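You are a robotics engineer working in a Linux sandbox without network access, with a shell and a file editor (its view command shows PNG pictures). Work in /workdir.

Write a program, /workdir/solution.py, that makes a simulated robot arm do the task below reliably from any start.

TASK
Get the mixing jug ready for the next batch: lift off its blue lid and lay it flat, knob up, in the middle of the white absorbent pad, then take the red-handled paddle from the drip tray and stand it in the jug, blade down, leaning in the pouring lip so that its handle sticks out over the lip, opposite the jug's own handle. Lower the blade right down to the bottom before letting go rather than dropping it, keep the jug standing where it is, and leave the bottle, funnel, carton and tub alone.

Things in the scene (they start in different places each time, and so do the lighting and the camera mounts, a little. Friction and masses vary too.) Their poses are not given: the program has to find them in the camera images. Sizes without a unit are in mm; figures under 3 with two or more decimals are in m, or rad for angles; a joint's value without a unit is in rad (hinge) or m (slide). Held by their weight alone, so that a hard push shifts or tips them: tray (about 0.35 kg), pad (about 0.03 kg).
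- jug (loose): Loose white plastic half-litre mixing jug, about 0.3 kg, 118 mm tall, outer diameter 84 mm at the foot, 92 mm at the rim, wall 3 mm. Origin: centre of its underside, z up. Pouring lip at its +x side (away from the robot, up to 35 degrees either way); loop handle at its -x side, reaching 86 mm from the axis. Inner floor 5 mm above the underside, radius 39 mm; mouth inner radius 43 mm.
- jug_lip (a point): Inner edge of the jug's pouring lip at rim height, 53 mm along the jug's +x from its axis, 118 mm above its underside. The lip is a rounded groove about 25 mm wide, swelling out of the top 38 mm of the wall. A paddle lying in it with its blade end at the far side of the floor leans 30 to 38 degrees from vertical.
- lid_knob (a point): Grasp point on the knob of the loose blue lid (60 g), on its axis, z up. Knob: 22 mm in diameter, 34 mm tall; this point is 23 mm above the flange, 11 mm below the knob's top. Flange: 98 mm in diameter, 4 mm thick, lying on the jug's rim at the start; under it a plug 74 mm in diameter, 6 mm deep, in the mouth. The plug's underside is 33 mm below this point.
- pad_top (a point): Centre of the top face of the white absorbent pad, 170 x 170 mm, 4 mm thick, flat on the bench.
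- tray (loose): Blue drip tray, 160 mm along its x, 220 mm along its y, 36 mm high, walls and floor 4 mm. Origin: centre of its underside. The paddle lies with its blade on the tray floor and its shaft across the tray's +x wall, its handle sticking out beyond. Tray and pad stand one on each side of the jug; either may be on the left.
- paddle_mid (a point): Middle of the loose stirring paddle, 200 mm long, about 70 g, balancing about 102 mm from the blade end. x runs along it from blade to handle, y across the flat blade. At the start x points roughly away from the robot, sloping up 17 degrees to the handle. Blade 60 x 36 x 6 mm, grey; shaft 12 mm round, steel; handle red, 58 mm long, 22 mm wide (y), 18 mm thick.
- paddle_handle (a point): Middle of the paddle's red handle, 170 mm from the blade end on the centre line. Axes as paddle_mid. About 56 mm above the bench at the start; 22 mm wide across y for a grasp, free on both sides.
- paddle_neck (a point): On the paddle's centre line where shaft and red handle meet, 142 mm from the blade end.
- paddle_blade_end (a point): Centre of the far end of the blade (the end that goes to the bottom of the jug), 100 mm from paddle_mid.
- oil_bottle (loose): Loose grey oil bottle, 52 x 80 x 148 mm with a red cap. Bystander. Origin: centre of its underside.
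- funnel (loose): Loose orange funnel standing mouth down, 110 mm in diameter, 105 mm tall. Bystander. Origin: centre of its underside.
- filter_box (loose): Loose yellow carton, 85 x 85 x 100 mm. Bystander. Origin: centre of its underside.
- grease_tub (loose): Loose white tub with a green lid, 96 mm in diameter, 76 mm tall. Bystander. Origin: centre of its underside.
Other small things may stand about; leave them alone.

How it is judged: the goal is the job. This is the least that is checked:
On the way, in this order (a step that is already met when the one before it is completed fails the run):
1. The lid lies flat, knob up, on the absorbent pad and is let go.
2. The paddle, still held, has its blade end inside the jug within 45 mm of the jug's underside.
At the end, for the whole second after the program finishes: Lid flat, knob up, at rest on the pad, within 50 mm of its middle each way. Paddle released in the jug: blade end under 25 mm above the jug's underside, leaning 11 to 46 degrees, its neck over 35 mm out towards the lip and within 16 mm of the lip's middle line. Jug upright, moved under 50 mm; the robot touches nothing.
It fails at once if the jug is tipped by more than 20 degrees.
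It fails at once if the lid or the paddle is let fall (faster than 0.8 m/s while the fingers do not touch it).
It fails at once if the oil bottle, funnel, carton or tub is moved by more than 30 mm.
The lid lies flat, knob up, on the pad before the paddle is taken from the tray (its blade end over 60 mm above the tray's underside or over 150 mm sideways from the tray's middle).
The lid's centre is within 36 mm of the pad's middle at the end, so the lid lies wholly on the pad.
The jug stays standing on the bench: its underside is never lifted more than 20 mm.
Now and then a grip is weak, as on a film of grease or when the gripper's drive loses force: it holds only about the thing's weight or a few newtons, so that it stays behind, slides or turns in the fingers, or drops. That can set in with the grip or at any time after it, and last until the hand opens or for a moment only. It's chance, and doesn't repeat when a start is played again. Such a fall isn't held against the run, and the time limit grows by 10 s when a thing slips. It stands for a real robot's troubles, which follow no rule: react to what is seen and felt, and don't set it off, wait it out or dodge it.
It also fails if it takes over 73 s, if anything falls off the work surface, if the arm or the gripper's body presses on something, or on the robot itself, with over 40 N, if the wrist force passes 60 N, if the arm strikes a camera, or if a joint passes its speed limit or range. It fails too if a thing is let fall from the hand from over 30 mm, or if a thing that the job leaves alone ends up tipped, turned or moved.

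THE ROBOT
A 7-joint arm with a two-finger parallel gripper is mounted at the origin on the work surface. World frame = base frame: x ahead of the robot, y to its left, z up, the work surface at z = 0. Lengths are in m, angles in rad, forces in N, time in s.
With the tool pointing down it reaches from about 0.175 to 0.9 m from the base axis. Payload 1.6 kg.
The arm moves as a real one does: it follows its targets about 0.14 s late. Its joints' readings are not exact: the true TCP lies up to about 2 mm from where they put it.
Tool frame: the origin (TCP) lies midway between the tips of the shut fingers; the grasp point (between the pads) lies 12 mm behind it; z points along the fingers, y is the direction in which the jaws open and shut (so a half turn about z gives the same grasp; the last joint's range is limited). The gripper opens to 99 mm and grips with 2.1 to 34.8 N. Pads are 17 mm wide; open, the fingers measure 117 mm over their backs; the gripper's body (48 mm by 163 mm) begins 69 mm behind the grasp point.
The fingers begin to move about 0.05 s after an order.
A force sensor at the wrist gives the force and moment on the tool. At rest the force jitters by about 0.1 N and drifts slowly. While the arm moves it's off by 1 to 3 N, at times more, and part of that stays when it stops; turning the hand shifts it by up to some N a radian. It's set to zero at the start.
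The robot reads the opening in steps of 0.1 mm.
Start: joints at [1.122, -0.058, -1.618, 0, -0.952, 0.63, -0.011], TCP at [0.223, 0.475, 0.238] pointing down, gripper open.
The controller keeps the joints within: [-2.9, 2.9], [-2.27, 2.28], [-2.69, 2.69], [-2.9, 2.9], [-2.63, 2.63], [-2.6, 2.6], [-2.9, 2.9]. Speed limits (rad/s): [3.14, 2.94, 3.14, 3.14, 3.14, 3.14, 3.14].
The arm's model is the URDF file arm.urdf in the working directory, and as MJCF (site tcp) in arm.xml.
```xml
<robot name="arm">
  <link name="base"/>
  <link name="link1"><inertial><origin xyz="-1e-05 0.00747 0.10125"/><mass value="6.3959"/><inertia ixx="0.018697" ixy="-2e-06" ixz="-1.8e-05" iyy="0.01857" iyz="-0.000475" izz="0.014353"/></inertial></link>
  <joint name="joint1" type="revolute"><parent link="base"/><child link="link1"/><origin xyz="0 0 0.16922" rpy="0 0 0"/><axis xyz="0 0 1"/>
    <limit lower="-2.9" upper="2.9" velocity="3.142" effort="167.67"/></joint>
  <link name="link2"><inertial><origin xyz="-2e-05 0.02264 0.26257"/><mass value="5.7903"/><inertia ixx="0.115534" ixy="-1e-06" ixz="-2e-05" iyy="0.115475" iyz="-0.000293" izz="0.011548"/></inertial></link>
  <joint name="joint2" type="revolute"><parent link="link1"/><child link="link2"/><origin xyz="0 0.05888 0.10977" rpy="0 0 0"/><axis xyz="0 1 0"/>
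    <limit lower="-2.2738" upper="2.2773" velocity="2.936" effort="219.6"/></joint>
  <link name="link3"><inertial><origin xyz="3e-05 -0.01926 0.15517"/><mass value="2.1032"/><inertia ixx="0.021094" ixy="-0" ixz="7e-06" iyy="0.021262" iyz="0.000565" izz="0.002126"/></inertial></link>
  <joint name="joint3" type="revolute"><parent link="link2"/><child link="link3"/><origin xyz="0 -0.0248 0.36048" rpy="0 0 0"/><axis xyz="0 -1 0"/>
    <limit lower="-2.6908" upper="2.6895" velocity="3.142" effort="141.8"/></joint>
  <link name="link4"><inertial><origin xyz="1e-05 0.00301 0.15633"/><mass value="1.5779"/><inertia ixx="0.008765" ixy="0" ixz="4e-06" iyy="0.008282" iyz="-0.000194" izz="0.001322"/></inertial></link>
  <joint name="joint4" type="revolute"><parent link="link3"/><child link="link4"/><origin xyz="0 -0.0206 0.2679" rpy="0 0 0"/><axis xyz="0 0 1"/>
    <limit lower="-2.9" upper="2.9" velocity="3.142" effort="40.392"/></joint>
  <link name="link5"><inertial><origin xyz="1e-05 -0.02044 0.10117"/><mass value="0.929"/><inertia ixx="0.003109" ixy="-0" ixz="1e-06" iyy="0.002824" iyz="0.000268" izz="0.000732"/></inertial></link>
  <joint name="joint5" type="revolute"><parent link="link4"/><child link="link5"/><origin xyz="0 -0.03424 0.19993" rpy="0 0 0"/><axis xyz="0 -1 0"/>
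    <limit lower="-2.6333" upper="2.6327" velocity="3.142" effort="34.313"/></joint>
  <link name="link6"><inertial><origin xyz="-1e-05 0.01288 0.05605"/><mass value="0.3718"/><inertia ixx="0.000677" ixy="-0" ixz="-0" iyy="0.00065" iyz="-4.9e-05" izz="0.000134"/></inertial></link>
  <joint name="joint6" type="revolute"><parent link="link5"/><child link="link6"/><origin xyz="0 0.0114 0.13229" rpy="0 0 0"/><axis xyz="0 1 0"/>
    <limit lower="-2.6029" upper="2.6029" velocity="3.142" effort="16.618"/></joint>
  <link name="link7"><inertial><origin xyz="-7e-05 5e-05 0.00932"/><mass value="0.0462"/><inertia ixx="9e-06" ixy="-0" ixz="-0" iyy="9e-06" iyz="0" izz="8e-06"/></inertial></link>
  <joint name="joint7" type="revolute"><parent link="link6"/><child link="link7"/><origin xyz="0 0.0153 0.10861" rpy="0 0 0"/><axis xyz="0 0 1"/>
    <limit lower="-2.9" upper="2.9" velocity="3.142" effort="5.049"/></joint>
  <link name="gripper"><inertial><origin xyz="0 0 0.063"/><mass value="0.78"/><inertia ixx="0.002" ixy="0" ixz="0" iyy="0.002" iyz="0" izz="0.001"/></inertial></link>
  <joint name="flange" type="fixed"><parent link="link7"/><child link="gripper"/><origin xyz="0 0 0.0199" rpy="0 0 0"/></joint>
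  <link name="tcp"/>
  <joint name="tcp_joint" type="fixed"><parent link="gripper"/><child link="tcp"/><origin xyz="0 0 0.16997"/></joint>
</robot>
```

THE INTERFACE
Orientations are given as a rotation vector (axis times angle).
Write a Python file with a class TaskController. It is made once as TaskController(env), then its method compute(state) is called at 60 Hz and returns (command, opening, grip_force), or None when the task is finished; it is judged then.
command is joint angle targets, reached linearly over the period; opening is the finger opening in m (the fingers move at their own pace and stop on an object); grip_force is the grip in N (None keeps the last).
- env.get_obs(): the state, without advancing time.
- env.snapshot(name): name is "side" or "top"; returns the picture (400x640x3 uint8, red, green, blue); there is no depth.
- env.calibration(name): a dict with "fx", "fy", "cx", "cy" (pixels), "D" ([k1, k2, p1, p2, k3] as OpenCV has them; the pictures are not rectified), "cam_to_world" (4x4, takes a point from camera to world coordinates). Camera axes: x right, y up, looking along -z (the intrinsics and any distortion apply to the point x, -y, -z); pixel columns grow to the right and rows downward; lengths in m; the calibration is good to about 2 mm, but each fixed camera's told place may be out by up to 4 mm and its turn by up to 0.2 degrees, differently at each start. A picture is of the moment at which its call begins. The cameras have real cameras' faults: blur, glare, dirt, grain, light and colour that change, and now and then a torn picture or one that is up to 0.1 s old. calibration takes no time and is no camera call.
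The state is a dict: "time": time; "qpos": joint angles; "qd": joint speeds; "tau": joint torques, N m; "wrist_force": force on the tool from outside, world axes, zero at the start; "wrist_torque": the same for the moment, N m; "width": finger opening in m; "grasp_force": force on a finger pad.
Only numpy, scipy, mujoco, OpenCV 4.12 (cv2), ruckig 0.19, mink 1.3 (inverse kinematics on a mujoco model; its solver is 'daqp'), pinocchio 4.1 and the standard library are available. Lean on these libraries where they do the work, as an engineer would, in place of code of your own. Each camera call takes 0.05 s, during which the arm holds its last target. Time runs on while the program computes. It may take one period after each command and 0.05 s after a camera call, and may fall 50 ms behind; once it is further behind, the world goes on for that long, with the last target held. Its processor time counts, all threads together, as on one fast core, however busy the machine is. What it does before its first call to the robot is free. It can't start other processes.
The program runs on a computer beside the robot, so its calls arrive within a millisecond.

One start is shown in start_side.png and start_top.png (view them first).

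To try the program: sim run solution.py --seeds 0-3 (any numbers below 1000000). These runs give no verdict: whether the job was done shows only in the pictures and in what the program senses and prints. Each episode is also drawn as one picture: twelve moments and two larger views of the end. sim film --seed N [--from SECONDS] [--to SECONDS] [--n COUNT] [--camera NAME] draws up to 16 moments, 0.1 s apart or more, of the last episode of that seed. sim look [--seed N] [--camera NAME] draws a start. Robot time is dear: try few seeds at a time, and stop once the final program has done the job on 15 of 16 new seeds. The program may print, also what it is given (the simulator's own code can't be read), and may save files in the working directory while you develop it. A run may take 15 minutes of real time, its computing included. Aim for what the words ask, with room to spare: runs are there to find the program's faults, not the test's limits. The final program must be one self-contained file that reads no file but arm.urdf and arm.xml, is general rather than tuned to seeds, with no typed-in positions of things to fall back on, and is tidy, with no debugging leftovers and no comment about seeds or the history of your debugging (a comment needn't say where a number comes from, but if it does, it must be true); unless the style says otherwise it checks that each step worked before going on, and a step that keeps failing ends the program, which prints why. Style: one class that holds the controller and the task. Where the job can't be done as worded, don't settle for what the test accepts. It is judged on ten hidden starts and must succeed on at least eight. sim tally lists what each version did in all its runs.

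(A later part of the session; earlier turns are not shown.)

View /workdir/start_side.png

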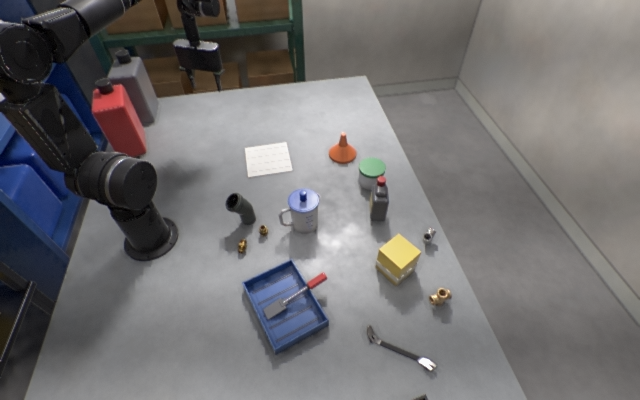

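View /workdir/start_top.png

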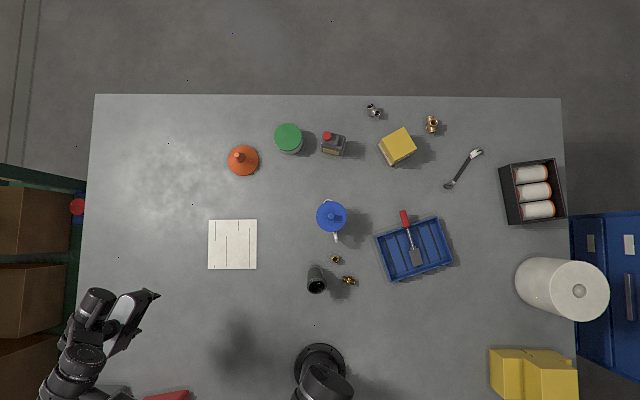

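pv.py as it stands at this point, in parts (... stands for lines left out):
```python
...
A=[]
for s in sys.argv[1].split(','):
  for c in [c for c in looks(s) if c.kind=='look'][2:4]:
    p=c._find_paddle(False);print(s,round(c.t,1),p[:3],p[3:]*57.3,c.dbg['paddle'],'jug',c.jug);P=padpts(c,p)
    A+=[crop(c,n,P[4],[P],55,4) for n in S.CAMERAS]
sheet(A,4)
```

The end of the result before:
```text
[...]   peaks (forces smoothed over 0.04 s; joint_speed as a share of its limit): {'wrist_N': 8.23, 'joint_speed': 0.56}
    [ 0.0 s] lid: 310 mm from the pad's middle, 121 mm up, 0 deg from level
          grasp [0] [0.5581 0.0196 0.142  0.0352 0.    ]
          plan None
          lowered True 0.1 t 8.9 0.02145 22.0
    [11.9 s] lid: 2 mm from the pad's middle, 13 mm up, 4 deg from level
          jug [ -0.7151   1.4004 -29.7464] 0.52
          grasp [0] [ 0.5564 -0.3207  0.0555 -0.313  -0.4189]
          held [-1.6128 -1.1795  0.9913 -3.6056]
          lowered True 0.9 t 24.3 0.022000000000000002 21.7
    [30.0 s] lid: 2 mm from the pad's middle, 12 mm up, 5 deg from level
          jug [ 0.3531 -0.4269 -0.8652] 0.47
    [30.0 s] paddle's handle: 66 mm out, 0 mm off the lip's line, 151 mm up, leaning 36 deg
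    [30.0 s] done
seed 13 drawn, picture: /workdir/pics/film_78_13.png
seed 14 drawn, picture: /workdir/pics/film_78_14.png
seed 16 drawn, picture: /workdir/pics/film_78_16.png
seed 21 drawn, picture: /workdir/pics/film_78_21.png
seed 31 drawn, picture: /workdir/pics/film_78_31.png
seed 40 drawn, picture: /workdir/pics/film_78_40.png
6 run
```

```bash
cd /workdir; python3 held.py 14,21,31; cp pics/z.png pics/z2.png; sed -i 's/    p=c._find_paddle(False)/    c0=[x for x in looks(s) if x.kind=="look"][1];c0._find_paddle(True);c.other_reds=c0.other_reds;p=c._find_paddle(False)/' pv.py; python3 pv.py 14,21,13; python3 plot.py 14,21 26 41
```

View /workdir/pics/z.png

View /workdir/pics/z2.png

View /workdir/pics/p.png

```text
14 23.3 [ 0.626 -0.036  0.164] [-24.458  72.048] 0.41053933650255203 jug [ 0.565 -0.014  0.449]
14 42.2 [0.621 0.018 0.149] [27.457 54.46 ] 0.47095130841883415 jug [ 0.566 -0.014  0.462]
21 22.8 [ 0.643 -0.307  0.023] [-12.512 -13.635] 0.5256685316562653 jug [ 0.564  0.01  -0.503]
21 42.4 [ 0.626 -0.026  0.155] [-15.223  54.422] 0.38589972160006536 jug [ 0.564  0.01  -0.501]
13 22.2 [ 0.708 -0.011  0.012] [-48.854   1.425] 0.5281816720962524 jug [ 0.569  0.037 -0.292]
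```

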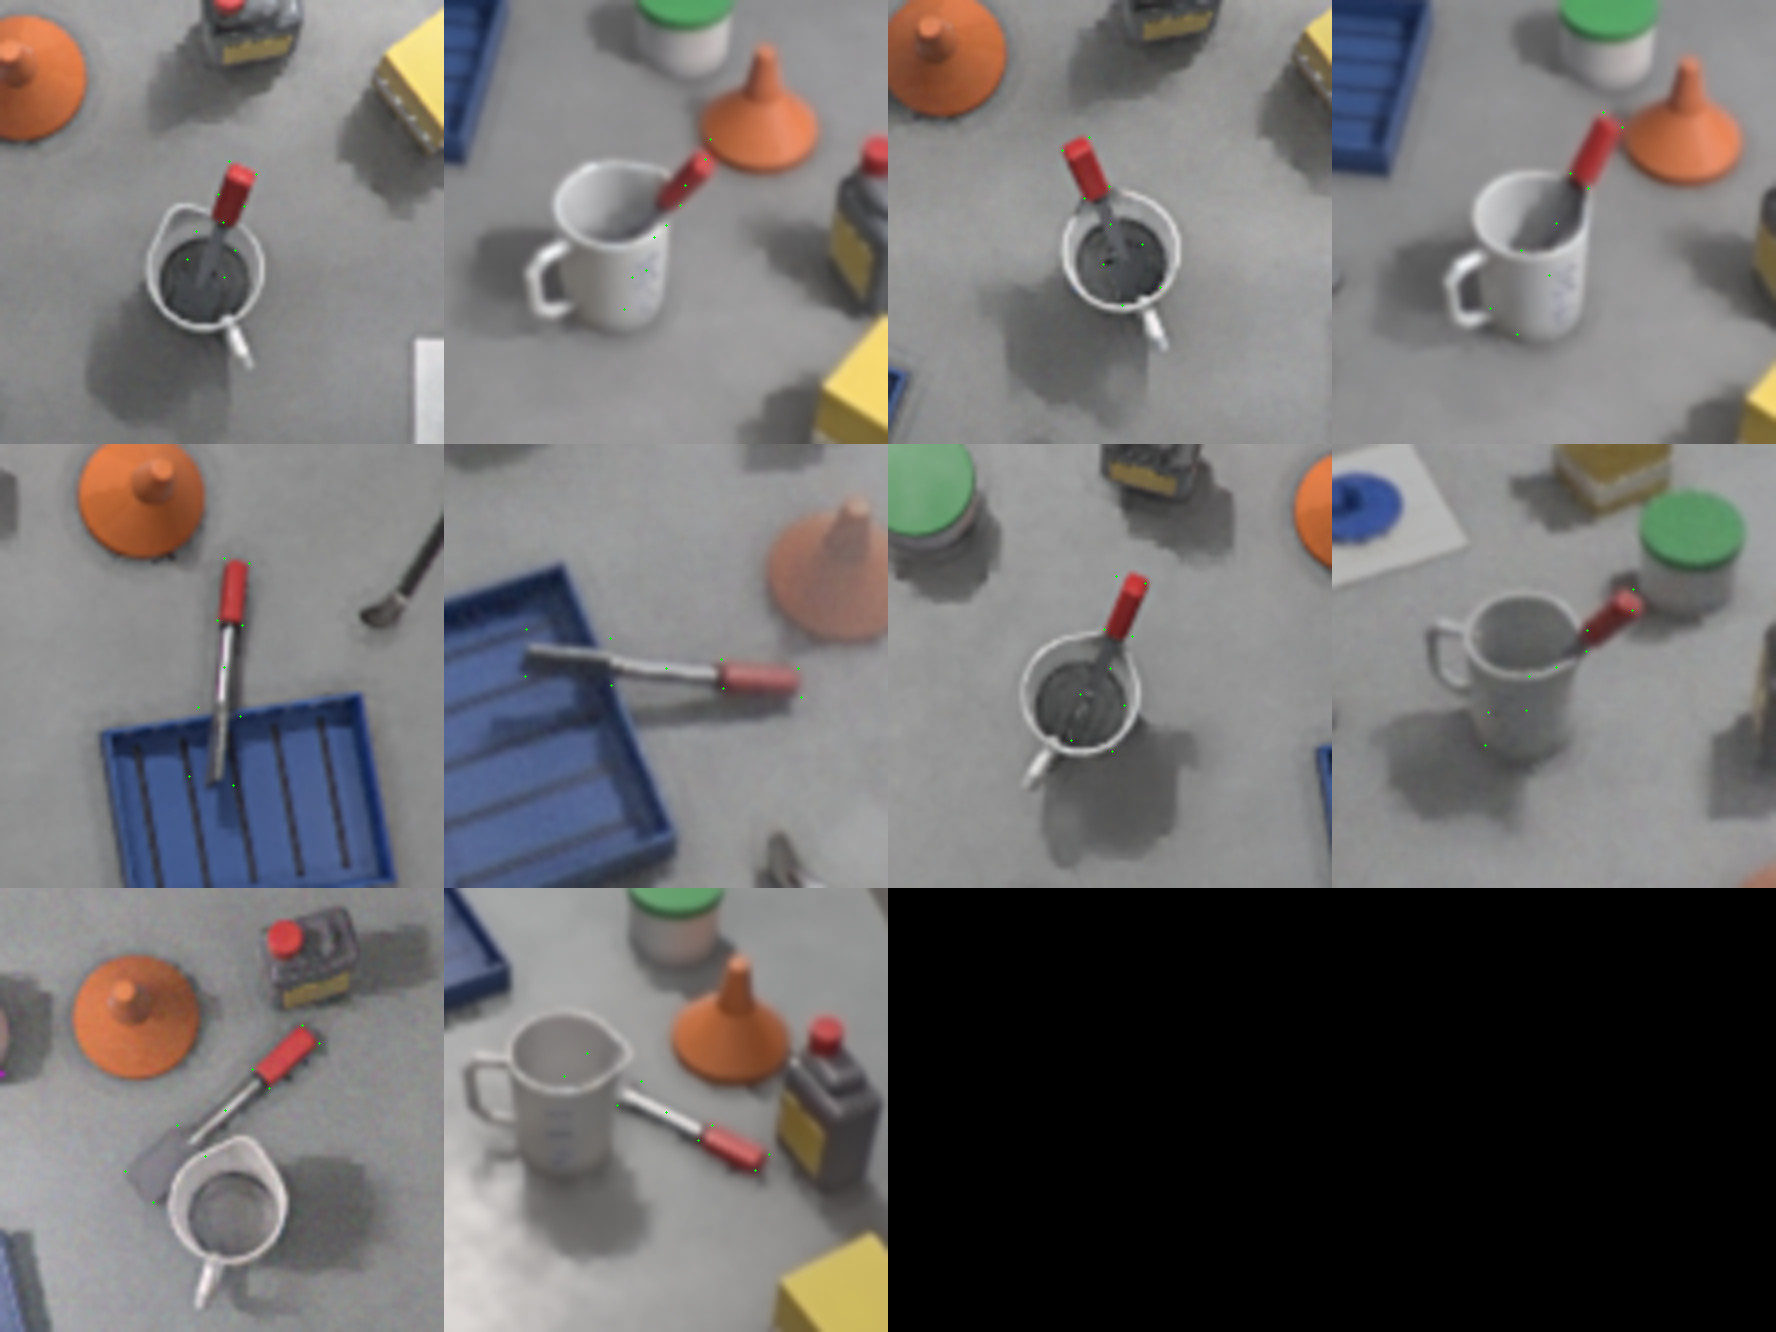

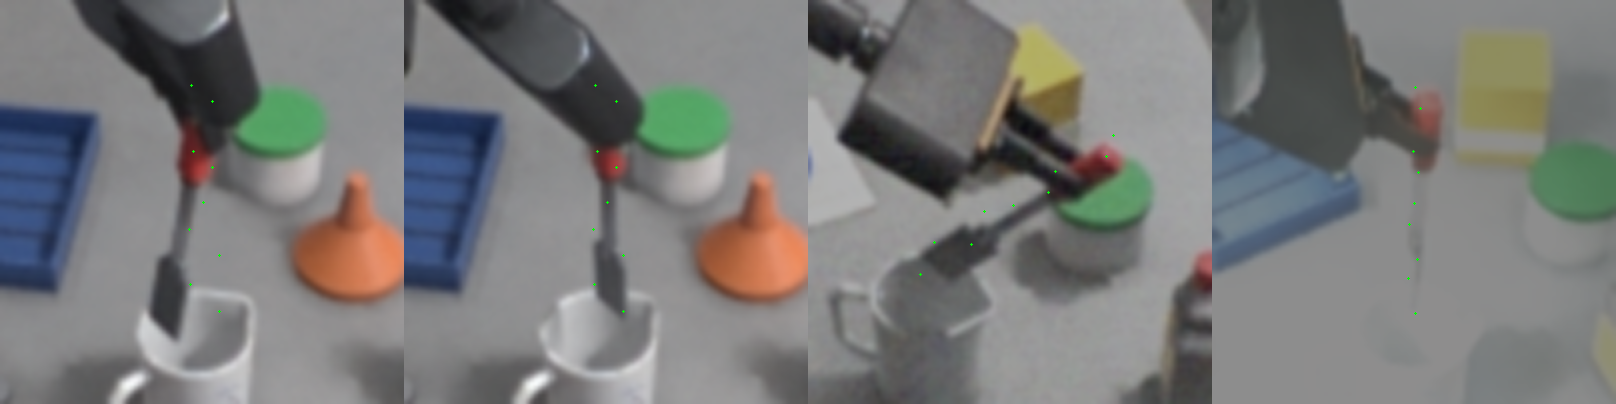

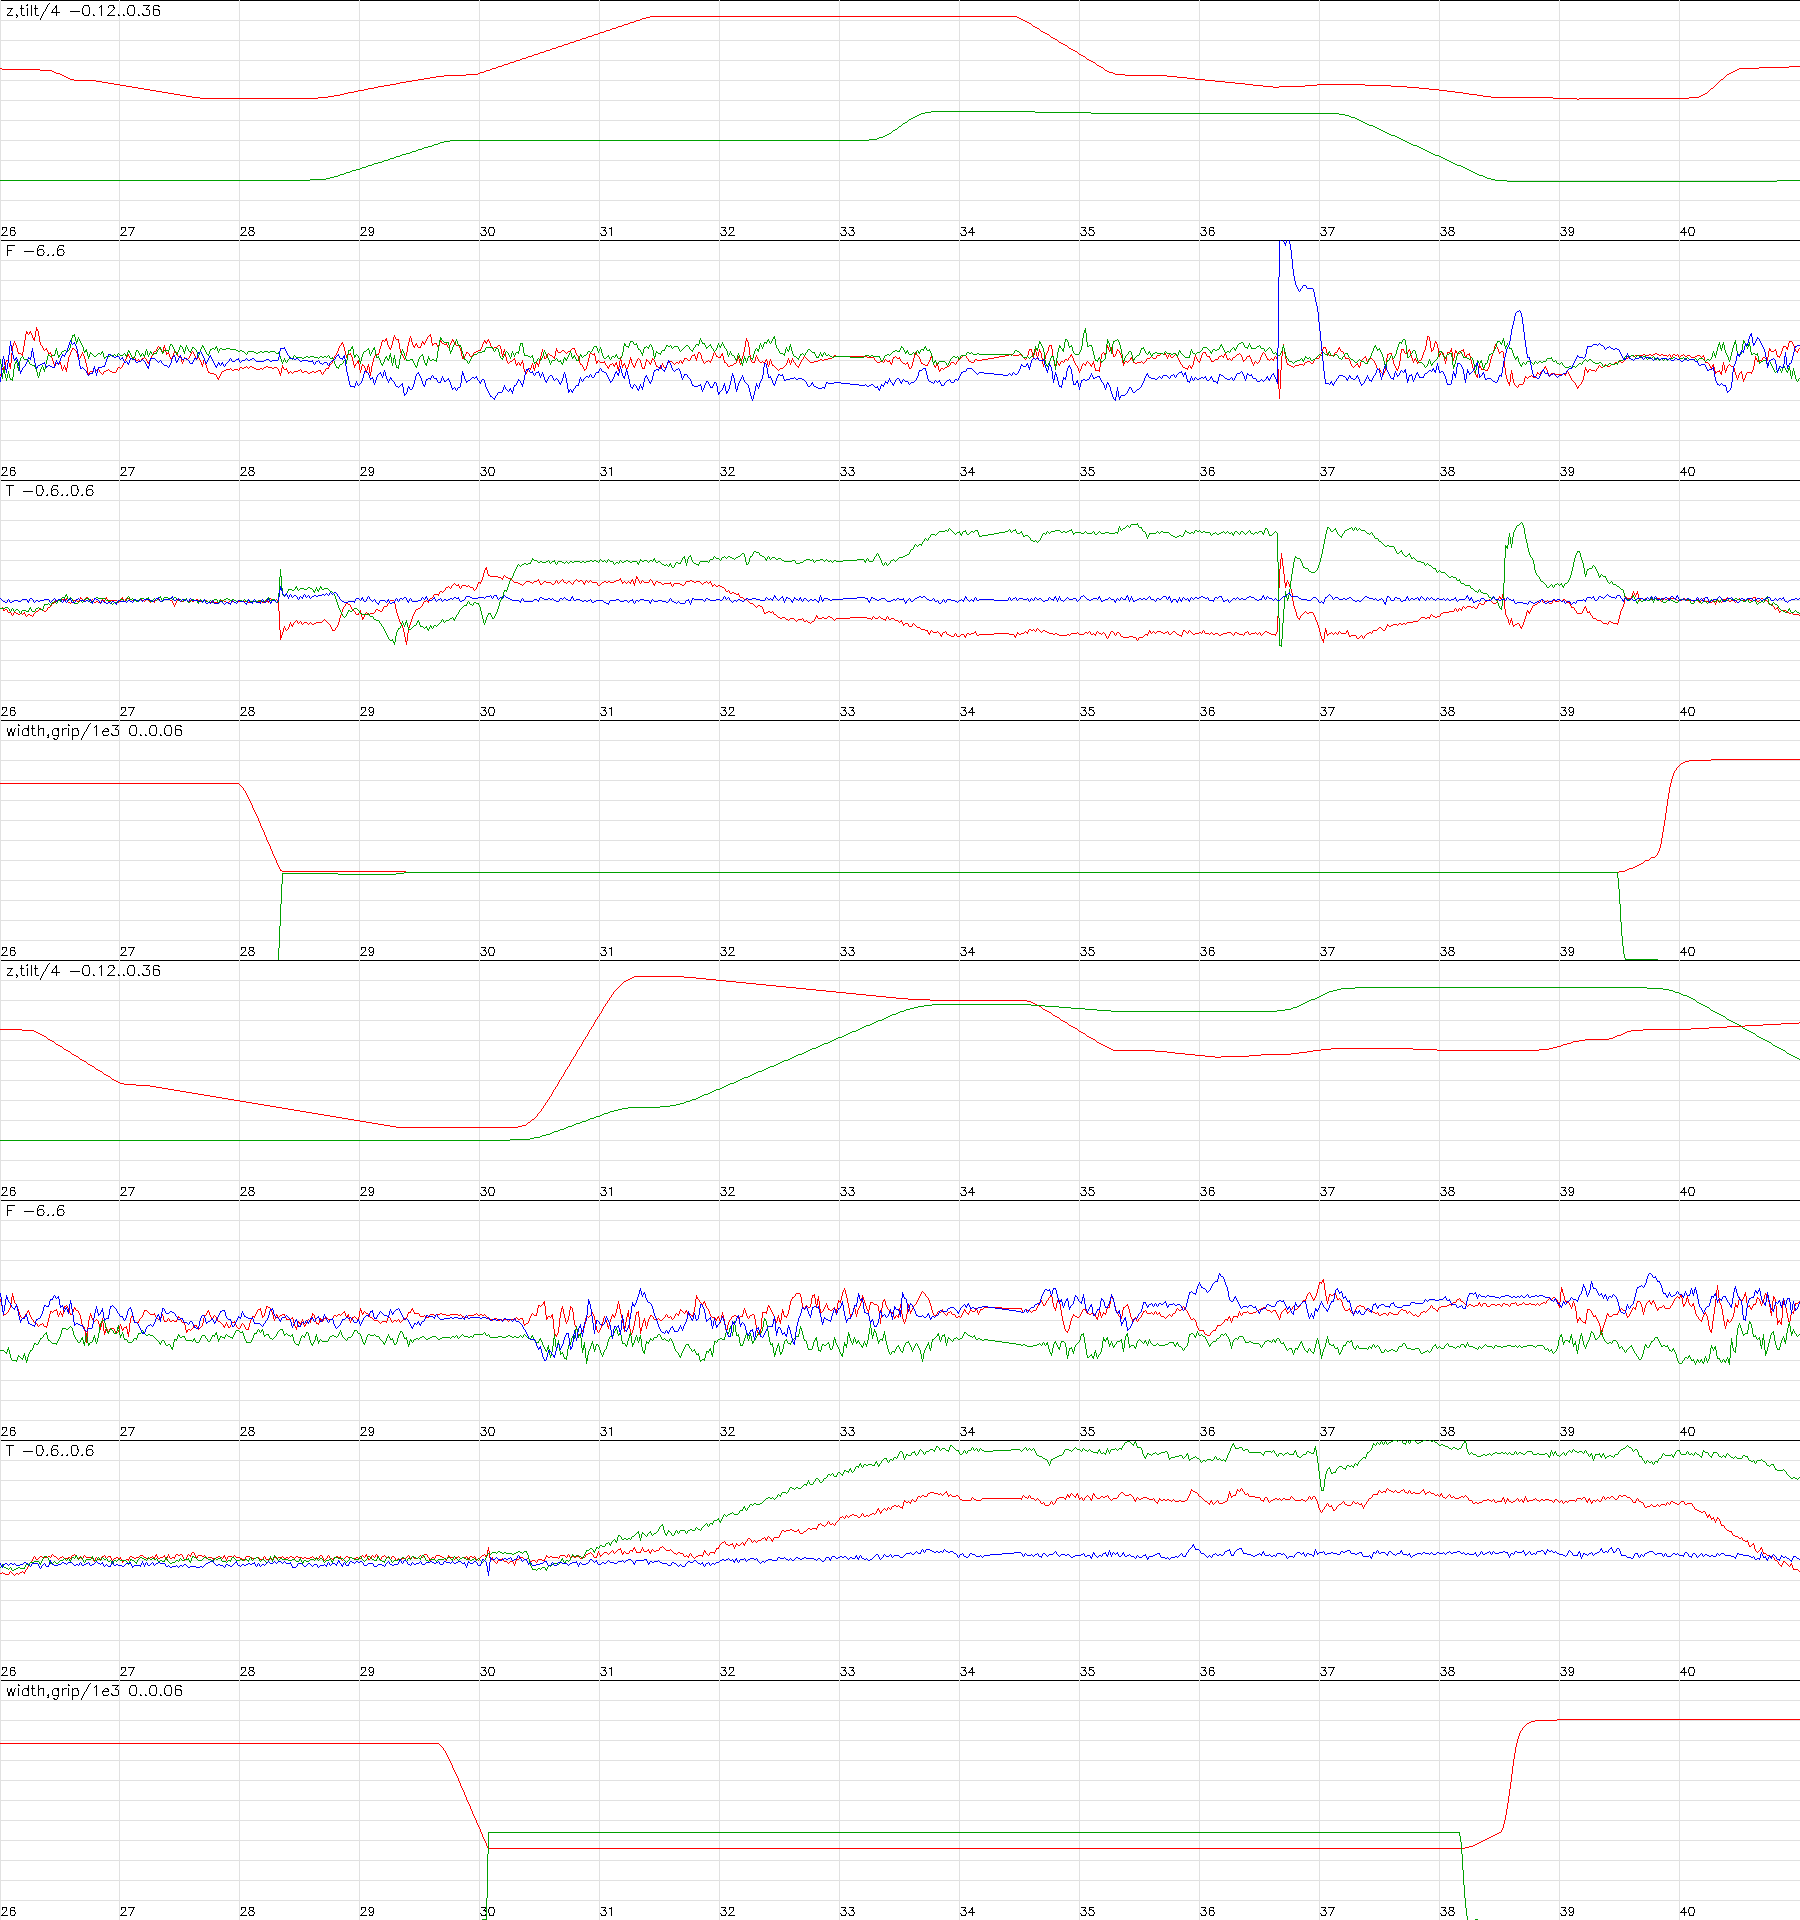

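```bash
cd /workdir; python3 - <<'E'
from ed import *
import ed,re
between("            # The blade is never under","        blobs = {name",'''            return np.dot([0.5, 0.25, 0.25], parts) - 8 * self._paddle_misfit(centres, rotations[:, :, 0])

''')
rep("    def _find_paddle(",'''    @staticmethod
    def _rim_radius(angle):
        """Distance of the rim's middle from the jug's axis, at an angle from the lip."""
        return RIM_RADIUS + 0.010 * np.exp(-(angle / (19 * DEG)) ** 2)

    def _paddle_misfit(self, handles, axes):
        """How far paddle poses are from being possible.

        The blade is never under the bench, and a handle well above the rim means
        that the blade is on the jug's floor and the shaft against its rim.
        """
        handle = self._in_jug_frame(handles)
        end = self._in_jug_frame(handles - HANDLE_TO_BLADE_END * axes)
        rise = np.maximum(handle[:, 2:] - end[:, 2:], 0.05)
        x, y, _ = (end + (handle - end) * (RIM_Z - end[:, 2:]) / rise).T
        off_rim = abs(np.hypot(x, y) + 0.0085 - self._rim_radius(np.arctan2(y, x)))
        excess = [off_rim - 0.002, np.hypot(end[:, 0], end[:, 1]) - 0.034, end[:, 2] - 0.015]
        return (np.maximum(-end[:, 2], 0)
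                + np.maximum(excess, 0).sum(0) * (handle[:, 2] > RIM_Z + 0.016))

    def _find_paddle(''')
between("        radius = RIM_RADIUS +","        bar =","        rim = self._axes(angle)[:, :, 0] * self._rim_radius(angle)[:, None] + RIM_Z * UP\n")
rep("slope = min(90 * DEG, self.held_angle + MAX_TILT)","slope = np.clip(self.held_angle + EASY_TILT, ENTRY_SLOPE, 90 * DEG)")
rep("MAX_TILT = 62 * DEG","EASY_TILT, MAX_TILT = 62 * DEG, 82 * DEG")
rep("RELEASE_SLOPE = 59","ENTRY_SLOPE = 66 * DEG      # least slope at which the blade lands before the shaft does\nRELEASE_SLOPE = 59")
rep("for heading in yaws for tilt in tilts for spot in spots]","for heading in yaws for tilt in tilts for spot in spots\n                  if tilt + ENTRY_SLOPE - slope < MAX_TILT]\n        if not grasps:\n            raise RuntimeError(\"the paddle lies too steeply blade up to be stood in the jug\")")
rep("            return min(np.max([abs(x) - 0.024, abs(y) - 0.082, 0.069 - z], 0).min(), 0.012)",
"            beside = np.hypot(np.maximum(abs(x) - 0.009, 0), np.maximum(abs(y) - 0.067, 0)) - 0.015\n            return min(np.maximum(beside, 0.069 - z).min(), 0.012)")
rep("(0.0, 0.007, -0.007, 0.014)","(0.0, 0.007, -0.007, 0.014, -0.012)")
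ed.s=re.sub(r" *self\.dbg\[.*\n","",ed.s);open('solution.py','w').write(ed.s)
E
sed -i "s/,c.dbg\['paddle'\]//" pv.py; python3 pv.py 14,21,31,40,16,8,11
python3 mkplan.py "{13:[2,'drop',2.1,2.5],14:[2,'drop',3.4,3.8],21:[2,'drop',1.5,1.9],22:[2,'drop',2.5,2.9]}"; bash dev.sh 13,14,21,22 faults.py; cat solution.py
```

```text
14 23.3 [ 0.62  -0.033  0.154] [-20.333  57.021] jug [ 0.565 -0.014  0.449]
14 42.2 [0.621 0.018 0.147] [27.16  54.577] jug [ 0.566 -0.014  0.462]
21 22.8 [ 0.643 -0.306  0.023] [-12.255 -14.053] jug [ 0.564  0.01  -0.503]
21 42.4 [ 0.626 -0.024  0.155] [-13.502  55.252] jug [ 0.564  0.01  -0.501]
31 30.3 [ 0.637 -0.046  0.145] [-1.717 55.284] jug [ 0.57  -0.044 -0.037]
40 30.0 [ 0.615 -0.012  0.149] [-29.867  53.592] jug [ 0.557  0.023 -0.519]
16 23.8 [0.508 0.31  0.053] [ 8.574 15.371] jug [ 0.544 -0.01   0.   ]
16 41.0 [ 0.608 -0.019  0.148] [-10.539  53.775] jug [ 0.542 -0.008 -0.182]
8 29.4 [0.589 0.062 0.144] [17.204 53.927] jug [0.525 0.044 0.349]
11 28.4 [ 0.563 -0.036  0.145] [-32.133  53.766] jug [ 0.507 -0.001 -0.549]
seed 13: ran (45.71 s, 2.99 s of it while the program computed)
  peaks (forces smoothed over 0.04 s; joint_speed as a share of its limit): {'wrist_N': 8.52, 'joint_speed': 0.56}
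    [ 0.0 s] lid: 371 mm from the pad's middle, 121 mm up, 0 deg from level
          grasp [0] [0.569 0.037 0.142 0.065 0.   ]
          plan [2, 'drop', 2.1, 2.5]
          lowered True -0.1 t 9.3 0.02145 22.0
    [13.3 s] lid: 1 mm from the pad's middle, 13 mm up, 1 deg from level
          jug [ -0.3952   0.8113 -17.0041] 0
          grasp [0] [ 0.5512  0.3776  0.0556  0.2209 -0.4189]
    [20.7 s] the paddle slipped out of the fingers
    [22.5 s] lid: 1 mm from the pad's middle, 12 mm up, 1 deg from level
          jug [-0.0233 -0.1681 -0.0867] 0
          grasp [14] [ 0.7313  0.0441  0.018  -0.807   0.    ]
          held None
          lowered True -2.4 t 36.9 0.02189 21.7
    [43.0 s] lid: 1 mm from the pad's middle, 12 mm up, 2 deg from level
          jug [ 0.3793 -0.3764 -0.5166] 0
    [43.0 s] paddle's handle: 66 mm out, 2 mm off the lip's line, 148 mm up, leaning 36 deg
    [43.0 s] done
seed 14: ran (44.38 s, 2.79 s of it while the program computed)
  peaks (forces smoothed over 0.04 s; joint_speed as a share of its limit): {'wrist_N': 10.17, 'joint_speed': 0.56}
    [ 0.0 s] lid: 294 mm from the pad's middle, 121 mm up, 0 deg from level
          grasp [0] [ 0.5643 -0.0141  0.142  -0.0251  0.    ]
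          plan [2, 'drop', 3.4, 3.8]
          lowered True -0.1 t 9.1 0.02156 19.1
    [13.0 s] lid: 1 mm from the pad's middle, 14 mm up, 1 deg from level
          jug [ 0.869  -0.558  25.5543] 0
          grasp [0] [ 0.5399  0.3037  0.0555 -0.3636 -0.4189]
    [21.4 s] the paddle slipped out of the fingers
    [23.3 s] lid: 1 mm from the pad's middle, 14 mm up, 1 deg from level
          jug [-0.2997 -0.3612  0.402 ] 0
          grasp [0] [ 0.5586 -0.0759  0.1651  1.2287  0.4873]
          held None
          lowered True 14.9 t 35.6 0.02299 21.1
    [41.7 s] lid: 1 mm from the pad's middle, 14 mm up, 2 deg from level
          jug [0.3421 0.3503 0.17  ] 0
    [41.7 s] paddle's handle: 65 mm out, -1 mm off the lip's line, 146 mm up, leaning 36 deg
    [41.7 s] done
seed 21: ran (51.59 s, 3.84 s of it while the program computed)
  peaks (forces smoothed over 0.04 s; joint_speed as a share of its limit): {'wrist_N': 8.28, 'joint_speed': 0.57}
    [ 0.0 s] lid: 311 mm from the pad's middle, 121 mm up, 0 deg from level
          grasp [0] [0.5627 0.0108 0.142  0.0192 0.    ]
          plan [2, 'drop', 1.5, 1.9]
          lowered True 0.1 t 9.2 0.02145 22.0
    [12.2 s] lid: 1 mm from the pad's middle, 10 mm up, 3 deg from level
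          jug [  0.7231   0.3596 -28.5337] 0
          grasp [0] [ 0.5577 -0.2491  0.0564  0.1338 -0.4189]
    [21.2 s] the paddle slipped out of the fingers
    [23.1 s] lid: 1 mm from the pad's middle, 10 mm up, 2 deg from level
          jug [ 0.2529 -0.0157 -0.1711] 0
          grasp [0] [ 0.638  -0.3343  0.0227 -0.3766 -0.4189]
    [35.0 s] the paddle has turned 11 deg in the fingers
          held None
          held None
          lowered False 94.2 t 37.2 0.01782 22.0
    [37.2 s] the blade was not felt to reach the jug's floor
          held None
          lowered False 44.4 t 39.5 0.01782 22.0
    [39.5 s] the blade was not felt to reach the jug's floor
          held None
          lowered True 12.1 t 43.4 0.01782 22.0
    [48.8 s] lid: 1 mm from the pad's middle, 10 mm up, 1 deg from level
          jug [ 1.1319 -1.3021 -0.0747] 0
    [48.8 s] paddle's handle: 67 mm out, 3 mm off the lip's line, 157 mm up, leaning 33 deg
    [48.8 s] done
seed 22: ran (48.44 s, 2.76 s of it while the program computed)
  peaks (forces smoothed over 0.04 s; joint_speed as a share of its limit): {'wrist_N': 8.76, 'joint_speed': 0.56}
    [ 0.0 s] lid: 290 mm from the pad's middle, 121 mm up, 0 deg from level
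          grasp [0] [ 0.5278 -0.0307  0.142  -0.0581  0.    ]
          plan [2, 'drop', 2.5, 2.9]
          lowered True 0.1 t 9.1 0.02145 22.0
    [13.1 s] lid: 2 mm from the pad's middle, 12 mm up, 0 deg from level
          jug [ 0.0035  0.2315 10.4028] 0
          grasp [0] [ 0.5055  0.2439  0.0565 -0.3698 -0.4189]
    [21.6 s] the paddle slipped out of the fingers
    [23.6 s] lid: 1 mm from the pad's middle, 12 mm up, 1 deg from level
          jug [ 0.0515 -0.0078  0.009 ] 0
          grasp [27] [ 0.6639  0.0328  0.018  -0.0754  0.    ]
    [35.5 s] the paddle has turned 13 deg in the fingers
          held None
          held None
          lowered True 3.6 t 40.0 0.02178 22.0
    [45.9 s] lid: 2 mm from the pad's middle, 12 mm up, 1 deg from level
          jug [ 0.3151 -1.3262 -0.1695] 0
    [45.9 s] paddle's handle: 65 mm out, -0 mm off the lip's line, 144 mm up, leaning 36 deg
    [45.9 s] done
seed 13 drawn, picture: /workdir/pics/film_82_13.png
seed 14 drawn, picture: /workdir/pics/film_82_14.png
seed 21 drawn, picture: /workdir/pics/film_82_21.png
seed 22 drawn, picture: /workdir/pics/film_82_22.png
4 run
"""Lay the jug's lid on the pad, then stand the paddle in the jug's pouring lip.

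Things are located by fitting their known outlines to both camera pictures.
Each half of the job is a look / act / look loop, so a slip is followed by a
new attempt from wherever the thing has ended up.

A hand pose is (x, y, z, yaw, tilt) of the grasp point.  The jaws are always
level; at tilt 0 the fingers point down, and a positive tilt swings their tips
towards the heading `yaw`.  A paddle pose is (x, y, z, yaw, slope) of the middle
of its handle, the angles being those of the line from blade to handle.
"""
from collections import deque

import cv2
import mink
import mujoco
import numpy as np
import ruckig
from scipy.interpolate import CubicSpline
from scipy.optimize import differential_evolution
from scipy.spatial.transform import Rotation

DT = 1 / 60
DEG = np.pi / 180
UP = np.array([0.0, 0.0, 1.0])
CAMERAS = ("top", "side")
SEARCH_X, SEARCH_Y = (0.15, 0.90), (-0.55, 0.55)   # bench area within reach
ATTEMPTS = 4

GRASP_DEPTH = 0.012         # grasp point behind the finger tips
JOINT_SPEED = 1.8
WRIST_TURN = 158 * DEG      # usable hand yaw either side of the arm's plane
EASY_TILT, MAX_TILT = 62 * DEG, 82 * DEG
TRAVEL_Z = 0.22             # the empty hand clears everything at this height
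LOWEST_GRASP_Z = 0.018      # keeps the finger tips off the bench
GRIP_FORCE = 22.0
FEEL_SPEED, CREEP_SPEED = 0.025, 0.01
BUMP_FORCE, TOUCH_FORCE = 6.0, 1.1

RIM_Z, RIM_RADIUS, FLOOR_Z = 0.118, 0.0445, 0.005
JUG_HANDLE = np.array([(-0.052, 0, 0.104), (-0.070, 0, 0.105), (-0.086, 0, 0.095)])   # top bar
LID_RADIUS = 0.049
LID_ON_JUG_Z = 0.121        # lid heights are those of the flange's visible edge
LID_ON_BENCH_Z = 0.009
KNOB_GRASP = 0.021          # grasp point above that edge
LID_CARRY_Z = 0.18
PAD_HALF, PAD_Z = 0.085, 0.004
HANDLE_TO_BLADE_END = 0.170
PADDLE_START_Z, PADDLE_START_SLOPE = 0.056, 17 * DEG
BLADE_CARRY_Z = 0.158       # above the jug and the bottle
HANDLE_CARRY_Z = BLADE_CARRY_Z + HANDLE_TO_BLADE_END
BLADE_SEAT_X = -0.026       # blade end on the jug's floor, just short of the far wall
ENTRY_SLOPE = 66 * DEG      # least slope at which the blade lands before the shaft does
RELEASE_SLOPE = 59 * DEG    # shaft just short of the lip
BYSTANDERS = (              # hue and its tolerance (deg), least area, radius at the top, height
    (0, 12, 2.5e-4, 0.045, 0.148),      # bottle, by its cap
    (20, 12, 4e-3, 0.015, 0.105),       # funnel
    (52, 18, 4e-3, 0.055, 0.100),       # carton
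    (135, 35, 4e-3, 0.048, 0.076))      # tub


class TaskController:
    def __init__(self, env):
        cv2.setNumThreads(1)
        self.env = env
        self.state = env.get_obs()

        model = mujoco.MjModel.from_xml_path("arm.xml")
        self.arm = mink.Configuration(model)
        self.joint_limits = [mink.ConfigurationLimit(model, min_distance_from_limits=0.06)]
        self.tcp_task = mink.FrameTask("tcp", "site", 1.0, 0.3)
        self.posture_task = mink.PostureTask(model, 1e-3 * np.array([1, 3, 3, 1.5, 1, 1, 0.5]))
        self.q = np.array(self.state["qpos"], float)
        self.rest = self.q * [0, 1, 1, 0, 1, 1, 0]
        self.arm.update(self.q)
        tcp = self.arm.get_transform_frame_to_world("tcp", "site").as_matrix()
        yaw = np.arctan2(-tcp[0, 1], tcp[1, 1])
        self.home = np.r_[tcp[:3, 3] + GRASP_DEPTH * UP, yaw, 0.0]
        self.pose = self.home.copy()
        self.opening = self.state["width"]
        self.wrenches = deque(maxlen=6)

        self.cameras, self.pictures = {}, {}
        for name in CAMERAS:
            cal = env.calibration(name)
            K = np.array([[cal["fx"], 0, cal["cx"]], [0, cal["fy"], cal["cy"]], [0, 0, 1]])
            to_world = np.array(cal["cam_to_world"], float)
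            self.cameras[name] = {
                "origin": to_world[:3, 3].copy(),
                "matrix": K @ np.diag([1, -1, -1]) @ to_world[:3, :3].T,
                "rectify": cv2.initUndistortRectifyMap(
                    K, np.array(cal["D"], float), None, K, (640, 400), cv2.CV_32FC1)}
        self.jug = None     # x, y, yaw
        self.pad = None     # x, y
        self.held_angle = None      # the held paddle's slope minus the hand's tilt
        self.held_end = None        # its blade end in the hand's axes
        self.blocked = []           # grasps that the hand was stopped short of
        self.other_reds = {name: [] for name in CAMERAS}    # red patches that are not the paddle
        self.script = self._task()

    def compute(self, state):
        self.state = state
        self.wrenches.append(np.r_[state["wrist_force"], state["wrist_torque"]])
        try:
            next(self.script)
        except StopIteration:
            return None
        except RuntimeError as reason:
            self._say(f"giving up: {reason}")
            return None
        return self.q.copy(), self.opening, GRIP_FORCE

    def _say(self, text):
        print(f"[{self.state['time']:4.1f} s] {text}")

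    # ------------------------------------------------------------------ task

    def _task(self):
        self._look()
        lid, _ = self._locate("lid", self._find_lid, [LID_ON_JUG_Z], 0.012)
        lid, normal = self._align_cameras(lid), UP
        self.jug = np.r_[lid[:2], 0.0]
        self.pad = self._locate("pad", self._find_pad)
        lid_tries = paddle_tries = 0
        lowered = False
        while True:
            laid = None
            if not self._lid_is_on_pad(lid, normal):
                lid_tries += 1
                if lid_tries > ATTEMPTS:
                    raise RuntimeError(f"the lid is not on the pad after {ATTEMPTS} tries")
                laid = yield from self._move_lid(lid, normal, retry=lid_tries > 1)
            else:
                self.jug = self._locate("jug", self._find_jug)
                paddle = self._locate("paddle", self._find_paddle, paddle_tries == 0)
                if lowered and self._paddle_is_in_lip(paddle):
                    self._say("done")
                    return
                paddle_tries += 1
                if paddle_tries > ATTEMPTS:
                    raise RuntimeError(f"the paddle is not in the lip after {ATTEMPTS} tries")
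                lowered = ((yield from self._pick_paddle(paddle, retry=paddle_tries > 1))
                           and (yield from self._stand_paddle_in_jug()))
            yield from self._stand_back()
            self._look()
            if laid is not None:
                self._trim_cameras(laid)
            self.pad = self._locate("pad", self._find_pad)
            lid, normal = self._locate("lid", self._find_lid)

    def _lid_is_on_pad(self, lid, normal):
        off = np.linalg.norm(lid[:2] - self.pad)
        tilt = np.arccos(normal[2])
        self._say(f"lid: {off * 1e3:.0f} mm from the pad's middle, {lid[2] * 1e3:.0f} mm up, "
                  f"{tilt / DEG:.0f} deg from level")
        return off < 0.02 and lid[2] < PAD_Z + LID_ON_BENCH_Z + 0.012 and tilt < 20 * DEG

    def _paddle_is_in_lip(self, paddle):
        out, across, up = self._in_jug_frame(paddle[:3])
        lean = 90 - paddle[4] / DEG
        self._say(f"paddle's handle: {out * 1e3:.0f} mm out, {across * 1e3:.0f} mm off the lip's "
                  f"line, {up * 1e3:.0f} mm up, leaning {lean:.0f} deg")
        return 0.048 < out < 0.08 and abs(across) < 0.013 and 0.135 < up < 0.17 and 17 < lean < 50

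    def _in_jug_frame(self, point):
        return (point - np.r_[self.jug[:2], 0.0]) @ self._axes(self.jug[2])

    def _from_jug_frame(self, points):
        return np.r_[self.jug[:2], 0.0] + points @ self._axes(self.jug[2]).T

    def _move_lid(self, lid, normal, retry):
        """Carry the lid to the middle of the pad; the hand pose at which it landed, or None."""
        facing = np.arctan2(lid[1], lid[0])
        if normal[2] > np.cos(15 * DEG):
            normal = UP
            turns = [(facing + turn * DEG, 0.0) for turn in (0, 30, -30, 60, -60, 90)]
        else:
            yaw = facing + (np.arctan2(normal[1], normal[0]) - facing + np.pi / 2) % np.pi - np.pi / 2
            turns = [(yaw, -np.arcsin(normal @ self._axes(yaw)[:, 0]))]
        knob = self._at_height(lid, max(lid[2], LID_ON_BENCH_Z)) + KNOB_GRASP * normal
        if not (yield from self._grasp([np.r_[knob, turn] for turn in turns], 0.055, retry)):
            return None

        yield from self._move(self._at_height(self.pose, LID_CARRY_Z), 0.25)
        yield from self._wait(0.25)
        if self._holding():
            above = np.r_[self.pad, LID_CARRY_Z, self.pose[3], 0.0]
            yield from self._move(above, 0.4)
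        if not self._holding():
            self._say("the lid slipped out of the fingers")
            return None

        seat = self._at_height(above, PAD_Z + LID_ON_BENCH_Z + KNOB_GRASP)
        landed = yield from self._lower_onto(seat, 0.026)
        if not landed:
            self._say("the lid was not felt to land")
        yield from self._release()
        return seat if landed else None

    def _pick_paddle(self, paddle, retry):
        """Take the paddle by its handle and lift it clear; True if it came along."""
        handle, yaw, slope = paddle[:3], paddle[3], paddle[4]
        axis = self._axes(yaw, slope)[:, 0]
< truncated lines 305-592 >
...generations=40, population=15):
        """Maximise score(*parameter_arrays) within middle +- spread: (parameters, score)."""
        bounds = np.c_[np.subtract(middle, spread), np.add(middle, spread)]
        best = differential_evolution(
            lambda x: -score(*x), bounds, maxiter=generations, popsize=population, tol=1e-3,
            recombination=0.9, vectorized=True, updating="deferred", polish=False, rng=0)
        return best.x, -best.fun

    def _blobs(self, name, image, threshold, z, min_area, max_area):
        """Centres of the patches above threshold in one camera's image, taken to be at height z."""
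        step = 0.003
        grid = self._bench_grid(z, step)
        mask = (self._sample(name, image, grid) > threshold).astype(np.uint8)
        count, labels, stats, _ = cv2.connectedComponentsWithStats(mask)
        return [grid[labels == i].mean(0) for i in range(1, count)
                if min_area < stats[i, cv2.CC_STAT_AREA] * step ** 2 < max_area]

    def _locate(self, what, finder, *args):
        """What the finder sees, with fresh pictures if it sees nothing."""
        for _ in range(ATTEMPTS):
            found = finder(*args)
            if found is not None:
                return found
            self._look()
        raise RuntimeError(f"the {what} is not to be seen")

    def _lid_score(self, name, centres, rotations):
        """How well the lid's flange matches the edge of a blue patch (up to 1)."""
        ring = self._axes(np.arange(48) * np.pi / 24)[:, :, 0]
        inner, outer = (self._sample(name, self.pictures[name], self._placed(ring * r, centres, rotations))
                        for r in (LID_RADIUS - 0.003, LID_RADIUS + 0.002))
        step = self._blueness(inner - outer) + 0.2 * np.linalg.norm(inner - outer, axis=-1)
        return (step / (0.25 + np.abs(step))).mean(1)

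    def _find_lid(self, heights=(0.015, 0.065, 0.115), leeway=0.025):
        """The lid's (centre, upward normal), sought within `leeway` of the heights."""
        for name in CAMERAS:
            found = []
            for blob in self._blobs(name, self._blueness(self.pictures[name]), 0.15, RIM_Z / 2, 0.003, 0.012):
                def pose(dx, dy, z, roll, pitch):
                    return (self._along_ray(name, blob, z) + np.c_[dx, dy, 0 * z],
                            Rotation.from_rotvec(np.c_[roll, pitch, 0 * z]).as_matrix())

                def score(*p):
                    return np.mean([self._lid_score(n, *pose(*p)) for n in CAMERAS], 0)

                for z in heights:
                    best, quality = self._fit(score, [0, 0, z, 0, 0], [0.015, 0.015, leeway, 0.8, 0.8])
                    centres, rotations = pose(*best)
                    found.append((quality, (centres[0], rotations[0, :, 2])))
            quality, lid = max(found, key=lambda f: f[0], default=(0, None))
            if quality > 0.2:
                return lid
        return None

    def _align_cameras(self, lid):
        """Shift both cameras to agree on the lid, whose height on the jug is known."""
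        seen, weights = [], []
        for name in CAMERAS:
            def score(x, y):
                return self._lid_score(name, np.c_[x, y, LID_ON_JUG_Z + 0 * x], self._axes(0 * x))

            place, quality = self._fit(score, lid[:2], [0.016, 0.016])
            seen.append(place)
            weights.append(np.clip(quality - 0.1, 1e-6, 0.15))
        agreed = np.average(seen, 0, weights)
        for name, place, weight in zip(CAMERAS, seen, weights):
            if weight > 0.01:
                self.cameras[name]["origin"][:2] += agreed - place
        return np.r_[agreed, LID_ON_JUG_Z]

    def _trim_cameras(self, laid):
        """Correct the cameras across the jaws, which centred the lid at the hand pose `laid`."""
        across = self._axes(laid[3])[:, 1]
        error = (self._locate("lid", self._find_lid)[0] - laid[:3]) @ across
        if abs(error) < 0.007:
            self.jug = self.jug - np.r_[error * across[:2], 0.0]
            for camera in self.cameras.values():
                camera["origin"] -= error * across

    def _find_pad(self):
        """Middle of the pad: a square that is brighter than the bench along all its sides."""
        grey = self._grey()
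        along = np.linspace(-0.078, 0.078, 14)
        sides = self._axes(np.arange(4) * np.pi / 2)
        inner, outer = (self._placed(np.c_[half + 0 * along, along, 0 * along], np.zeros((4, 3)),
                                     sides).reshape(-1, 3)
                        for half in (PAD_HALF - 0.005, PAD_HALF + 0.005))

        def score(x, y, yaw):
            pose = np.c_[x, y, PAD_Z + 0 * x], self._axes(yaw)
            a, b = self._placed(inner, *pose), self._placed(outer, *pose)
            step = np.array([self._sample(n, grey[n], a) - self._sample(n, grey[n], b)
                             for n in CAMERAS])
            by_side = (step / (0.04 + np.abs(step))).reshape(2, len(x), 4, -1).mean((0, 3))
            return (by_side.mean(1) + by_side.min(1)) / 2

        # Coarse search: correlate inward-pointing gradients with the square's outline.
        cell, reach = 0.004, 33
        grid = self._bench_grid(PAD_Z, cell)
        slope = 0
        for name in CAMERAS:
            plan = cv2.GaussianBlur(self._sample(name, grey[name], grid), (0, 0), 1.0)
            gradient = np.array(np.gradient(plan))
            slope = slope + gradient / (0.01 + np.hypot(*gradient))
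        peaks = []
        for yaw in np.arange(0, 90, 5) * DEG:
            turn = self._axes(yaw)[:2]
            rows, cols = np.rint(turn @ (inner + outer).T / 2 / cell).astype(int) + reach
            kernel = np.zeros((2, 2 * reach + 1, 2 * reach + 1), np.float32)
            kernel[:, rows, cols] = turn @ (inner - outer).T
            votes = sum(cv2.filter2D(s, -1, k) for s, k in zip(slope, kernel))
            peaks.append(np.r_[grid.reshape(-1, 3)[votes.argmax(), :2], yaw])
        start = peaks[score(*np.transpose(peaks)).argmax()]
        pad, quality = self._fit(score, start, [0.008, 0.008, 5 * DEG])
        return pad[:2] if quality > 0.15 else None

    def _ridge(self, name, image, points, tangents, offset):
        """Image on a thin bar minus the image `offset` to one side, and to the other."""
        across = np.cross(tangents, points - self.cameras[name]["origin"])
        across *= offset / np.linalg.norm(across, axis=-1, keepdims=True)
        on, left, right = self._sample(name, image, np.array([points, points + across, points - across]))
        return on - left, on - right

    def _paddle_score(self, name, red, centres, rotations):
        """How well the paddle's handle, shaft and blade match one picture (each up to 1)."""
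        picture = self.pictures[name]
        axis = rotations[:, None, :, 0]

        def at(x, y=0.0):
            x, y = np.broadcast_arrays(x, y)
            return self._placed(np.c_[x, y, 0 * x], centres, rotations)

        def strength(step):
            size = np.linalg.norm(step, axis=-1)
            return size / (0.3 + size)

        left, right = self._ridge(name, red, at(np.linspace(-0.024, 0.024, 7)), axis, 0.0135)
        ends = self._sample(name, red, at([-0.026, 0.026])) - self._sample(name, red, at([-0.033, 0.033]))
        flanks = np.add(*self._ridge(name, red, at(np.linspace(-0.024, 0.024, 7)), axis, 0.008))
        step = np.c_[(left + right - flanks) / 2, ends, ends]
        handle = (step / (0.25 + np.abs(step))).mean(1)

        left, right = self._ridge(name, picture, at(np.linspace(-0.098, -0.036, 10)), axis, 0.009)
        shaft = np.minimum(strength(left), strength(right)).mean(1)

        x, y = np.linspace(-0.166, -0.114, 8), np.linspace(-0.013, 0.013, 8)
        edges = [(at(x, 0.015), at(x, 0.021)), (at(x, -0.015), at(x, -0.021)),
                 (at(-0.167, y), at(-0.173, y))]
        blade = np.mean([strength(self._sample(name, picture, a) - self._sample(name, picture, b))
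                         for a, b in edges], (0, 2))
        return np.array([handle, shaft, blade])

    @staticmethod
    def _rim_radius(angle):
        """Distance of the rim's middle from the jug's axis, at an angle from the lip."""
        return RIM_RADIUS + 0.010 * np.exp(-(angle / (19 * DEG)) ** 2)

    def _paddle_misfit(self, handles, axes):
        """How far paddle poses are from being possible.

        The blade is never under the bench, and a handle well above the rim means
        that the blade is on the jug's floor and the shaft against its rim.
        """
        handle = self._in_jug_frame(handles)
        end = self._in_jug_frame(handles - HANDLE_TO_BLADE_END * axes)
        rise = np.maximum(handle[:, 2:] - end[:, 2:], 0.05)
        x, y, _ = (end + (handle - end) * (RIM_Z - end[:, 2:]) / rise).T
        off_rim = abs(np.hypot(x, y) + 0.0085 - self._rim_radius(np.arctan2(y, x)))
        excess = [off_rim - 0.002, np.hypot(end[:, 0], end[:, 1]) - 0.034, end[:, 2] - 0.015]
        return (np.maximum(-end[:, 2], 0)
                + np.maximum(excess, 0).sum(0) * (handle[:, 2] > RIM_Z + 0.016))

    def _find_paddle(self, untouched):
        """Pose of the loose paddle; until it has been touched its height and slope are known."""
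        red = {name: self._redness(picture) for name, picture in self.pictures.items()}
        if untouched:
            searches = [([0, 0, PADDLE_START_Z, 0, PADDLE_START_SLOPE],
                         [0.012, 0.012, 0.0005, 60 * DEG, 0.1 * DEG])]
        else:
            searches = [([0, 0, z, yaw, 30 * DEG], [0.012, 0.012, 0.045, 100 * DEG, 60 * DEG])
                        for z in (0.05, 0.135) for yaw in (0, np.pi)]

        def score(centres, rotations):
            parts = np.mean([self._paddle_score(n, red[n], centres, rotations) for n in CAMERAS], 0)
            return np.dot([0.5, 0.25, 0.25], parts) - 8 * self._paddle_misfit(centres, rotations[:, :, 0])

        blobs = {name: [blob for blob in self._blobs(name, red[name], 0.2, PADDLE_START_Z, 2.5e-4, 3e-3)
                        if all(np.linalg.norm(blob - other) > 0.012 for other in self.other_reds[name])]
                 for name in CAMERAS}
        for name in CAMERAS:
            found = []
            for blob in blobs[name]:
                def pose(dx, dy, z, yaw, slope):
                    return self._along_ray(name, blob, z) + np.c_[dx, dy, 0 * z], self._axes(yaw, slope)

                for middle, spread in searches:
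                    best, quality = self._fit(lambda *p: score(*pose(*p)), middle, spread, generations=70)
                    found.append((quality, np.r_[pose(*best)[0][0], best[3:]]))
            quality, paddle = max(found, key=lambda f: f[0], default=(0, None))
            if quality > 0.28:
                break
        else:
            return None
        if untouched:
            for name in CAMERAS:
                self.other_reds[name] = [b for b in blobs[name] if np.linalg.norm(b - paddle[:3]) > 0.05]
        return paddle

    def _find_jug(self):
        """The open jug's place and heading, from its bright rim, lip and handle."""
        grey = self._grey()
        angle = np.r_[-32:33:4, 40:321:10] * DEG
        rim = self._axes(angle)[:, :, 0] * self._rim_radius(angle)[:, None] + RIM_Z * UP
        bar = np.linspace(JUG_HANDLE[0], JUG_HANDLE[1:3].mean(0), 10)

        def score(x, y, yaw):
            pose = np.c_[x, y, 0 * x], self._axes(yaw)

            def bright(name, line, offset):
                points = self._placed(line, *pose)
                step = np.array(self._ridge(name, grey[name], points, np.gradient(points, axis=1), offset))
                return (step / (0.2 + np.abs(step))).mean((0, 2))
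            return (0.4 * bright("top", rim, 0.004) + 0.4 * bright("side", rim, 0.005)
                    + 0.2 * bright("top", bar, 0.009))

        jug, quality = self._fit(score, self.jug, [0.02, 0.02, 45 * DEG], population=100)
        return jug if quality > 0.1 else None

    def _find_obstacles(self, target):
        """Points on the jug and on the coloured bystanders, leaving out the thing at `target`."""
        ring = self._axes(np.arange(24) * np.pi / 12)[:, :, 0]
        tops = [self._from_jug_frame(np.r_[0.046 * ring + RIM_Z * UP, JUG_HANDLE, [(0.056, 0, RIM_Z)]])]
        hue, saturation, _ = cv2.split(cv2.cvtColor(self.pictures["top"], cv2.COLOR_RGB2HSV))
        for colour, tolerance, area, radius, height in BYSTANDERS:
            match = saturation * (abs((hue - colour + 180) % 360 - 180) < tolerance)
            tops += [blob + radius * np.r_[ring, ring / 2]
                     for blob in self._blobs("top", match, 0.25, height, area, 0.02)
                     if np.linalg.norm(blob - self._along_ray("top", target, height)) > 0.03]
        return np.vstack([np.vstack(tops) * [1, 1, share] for share in (1.0, 0.8, 0.6)])

    def _update_held_paddle(self):
        """See how the paddle hangs in the fingers; True if it has turned markedly."""
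        now = self._picture("side", 3)
        images = now, now - self.pictures["side"]
        yaw, slope = self.pose[3], self.pose[4] + self.held_angle
        handle = self._blade_end() + HANDLE_TO_BLADE_END * self._axes(yaw, slope)[:, 0]
        along = np.linspace(-0.160, -0.040, 25)

        def contrast(slopes, shifts):
            """Contrast along shaft and blade that shows now and did not in the earlier picture."""
            rotations = self._axes(yaw, slopes)
            origins = handle + shifts[:, None] * rotations[:, :, 2]
            points = self._placed(np.outer(along, [1, 0, 0]), origins, rotations)
            sight = np.abs((points - self.cameras["side"]["origin"]) @ rotations)[..., 1:]
            blade_half = sight @ [0.003, 0.018] / np.linalg.norm(sight, axis=-1)
            offset = np.where(along < -0.110, blade_half, 0.006)[..., None] + 0.002
            steps = [self._ridge("side", image, points, rotations[:, None, :, 0], offset)
                     for image in images]
            return np.linalg.norm(steps, axis=-1).min((0, 1))

        low, high = slope - 25 * DEG, 170 * DEG
        rough, quality = self._fit(lambda *p: np.tanh(contrast(*p) / 0.3).mean(1),
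                                   [(low + high) / 2, 0], [(high - low) / 2, 0.012], population=150)
        if quality < 0.2:
            self._say("the held paddle does not show clearly: going by feel")
            return False
        (seen, shift), _ = self._fit(lambda a, b: contrast(a, b).mean(1) * (1 - (b / 0.025) ** 2),
                                     [rough[0], 0], [5 * DEG, 0.012])
        end = handle + self._axes(yaw, seen) @ [-HANDLE_TO_BLADE_END, 0, shift]
        self.held_angle = seen - self.pose[4]
        self.held_end = (end - self.pose[:3]) @ self._axes(*self.pose[3:])
        if abs(seen - slope) < 4 * DEG:
            return False
        self._say(f"the paddle has turned {(seen - slope) / DEG:.0f} deg in the fingers")
        return True
```

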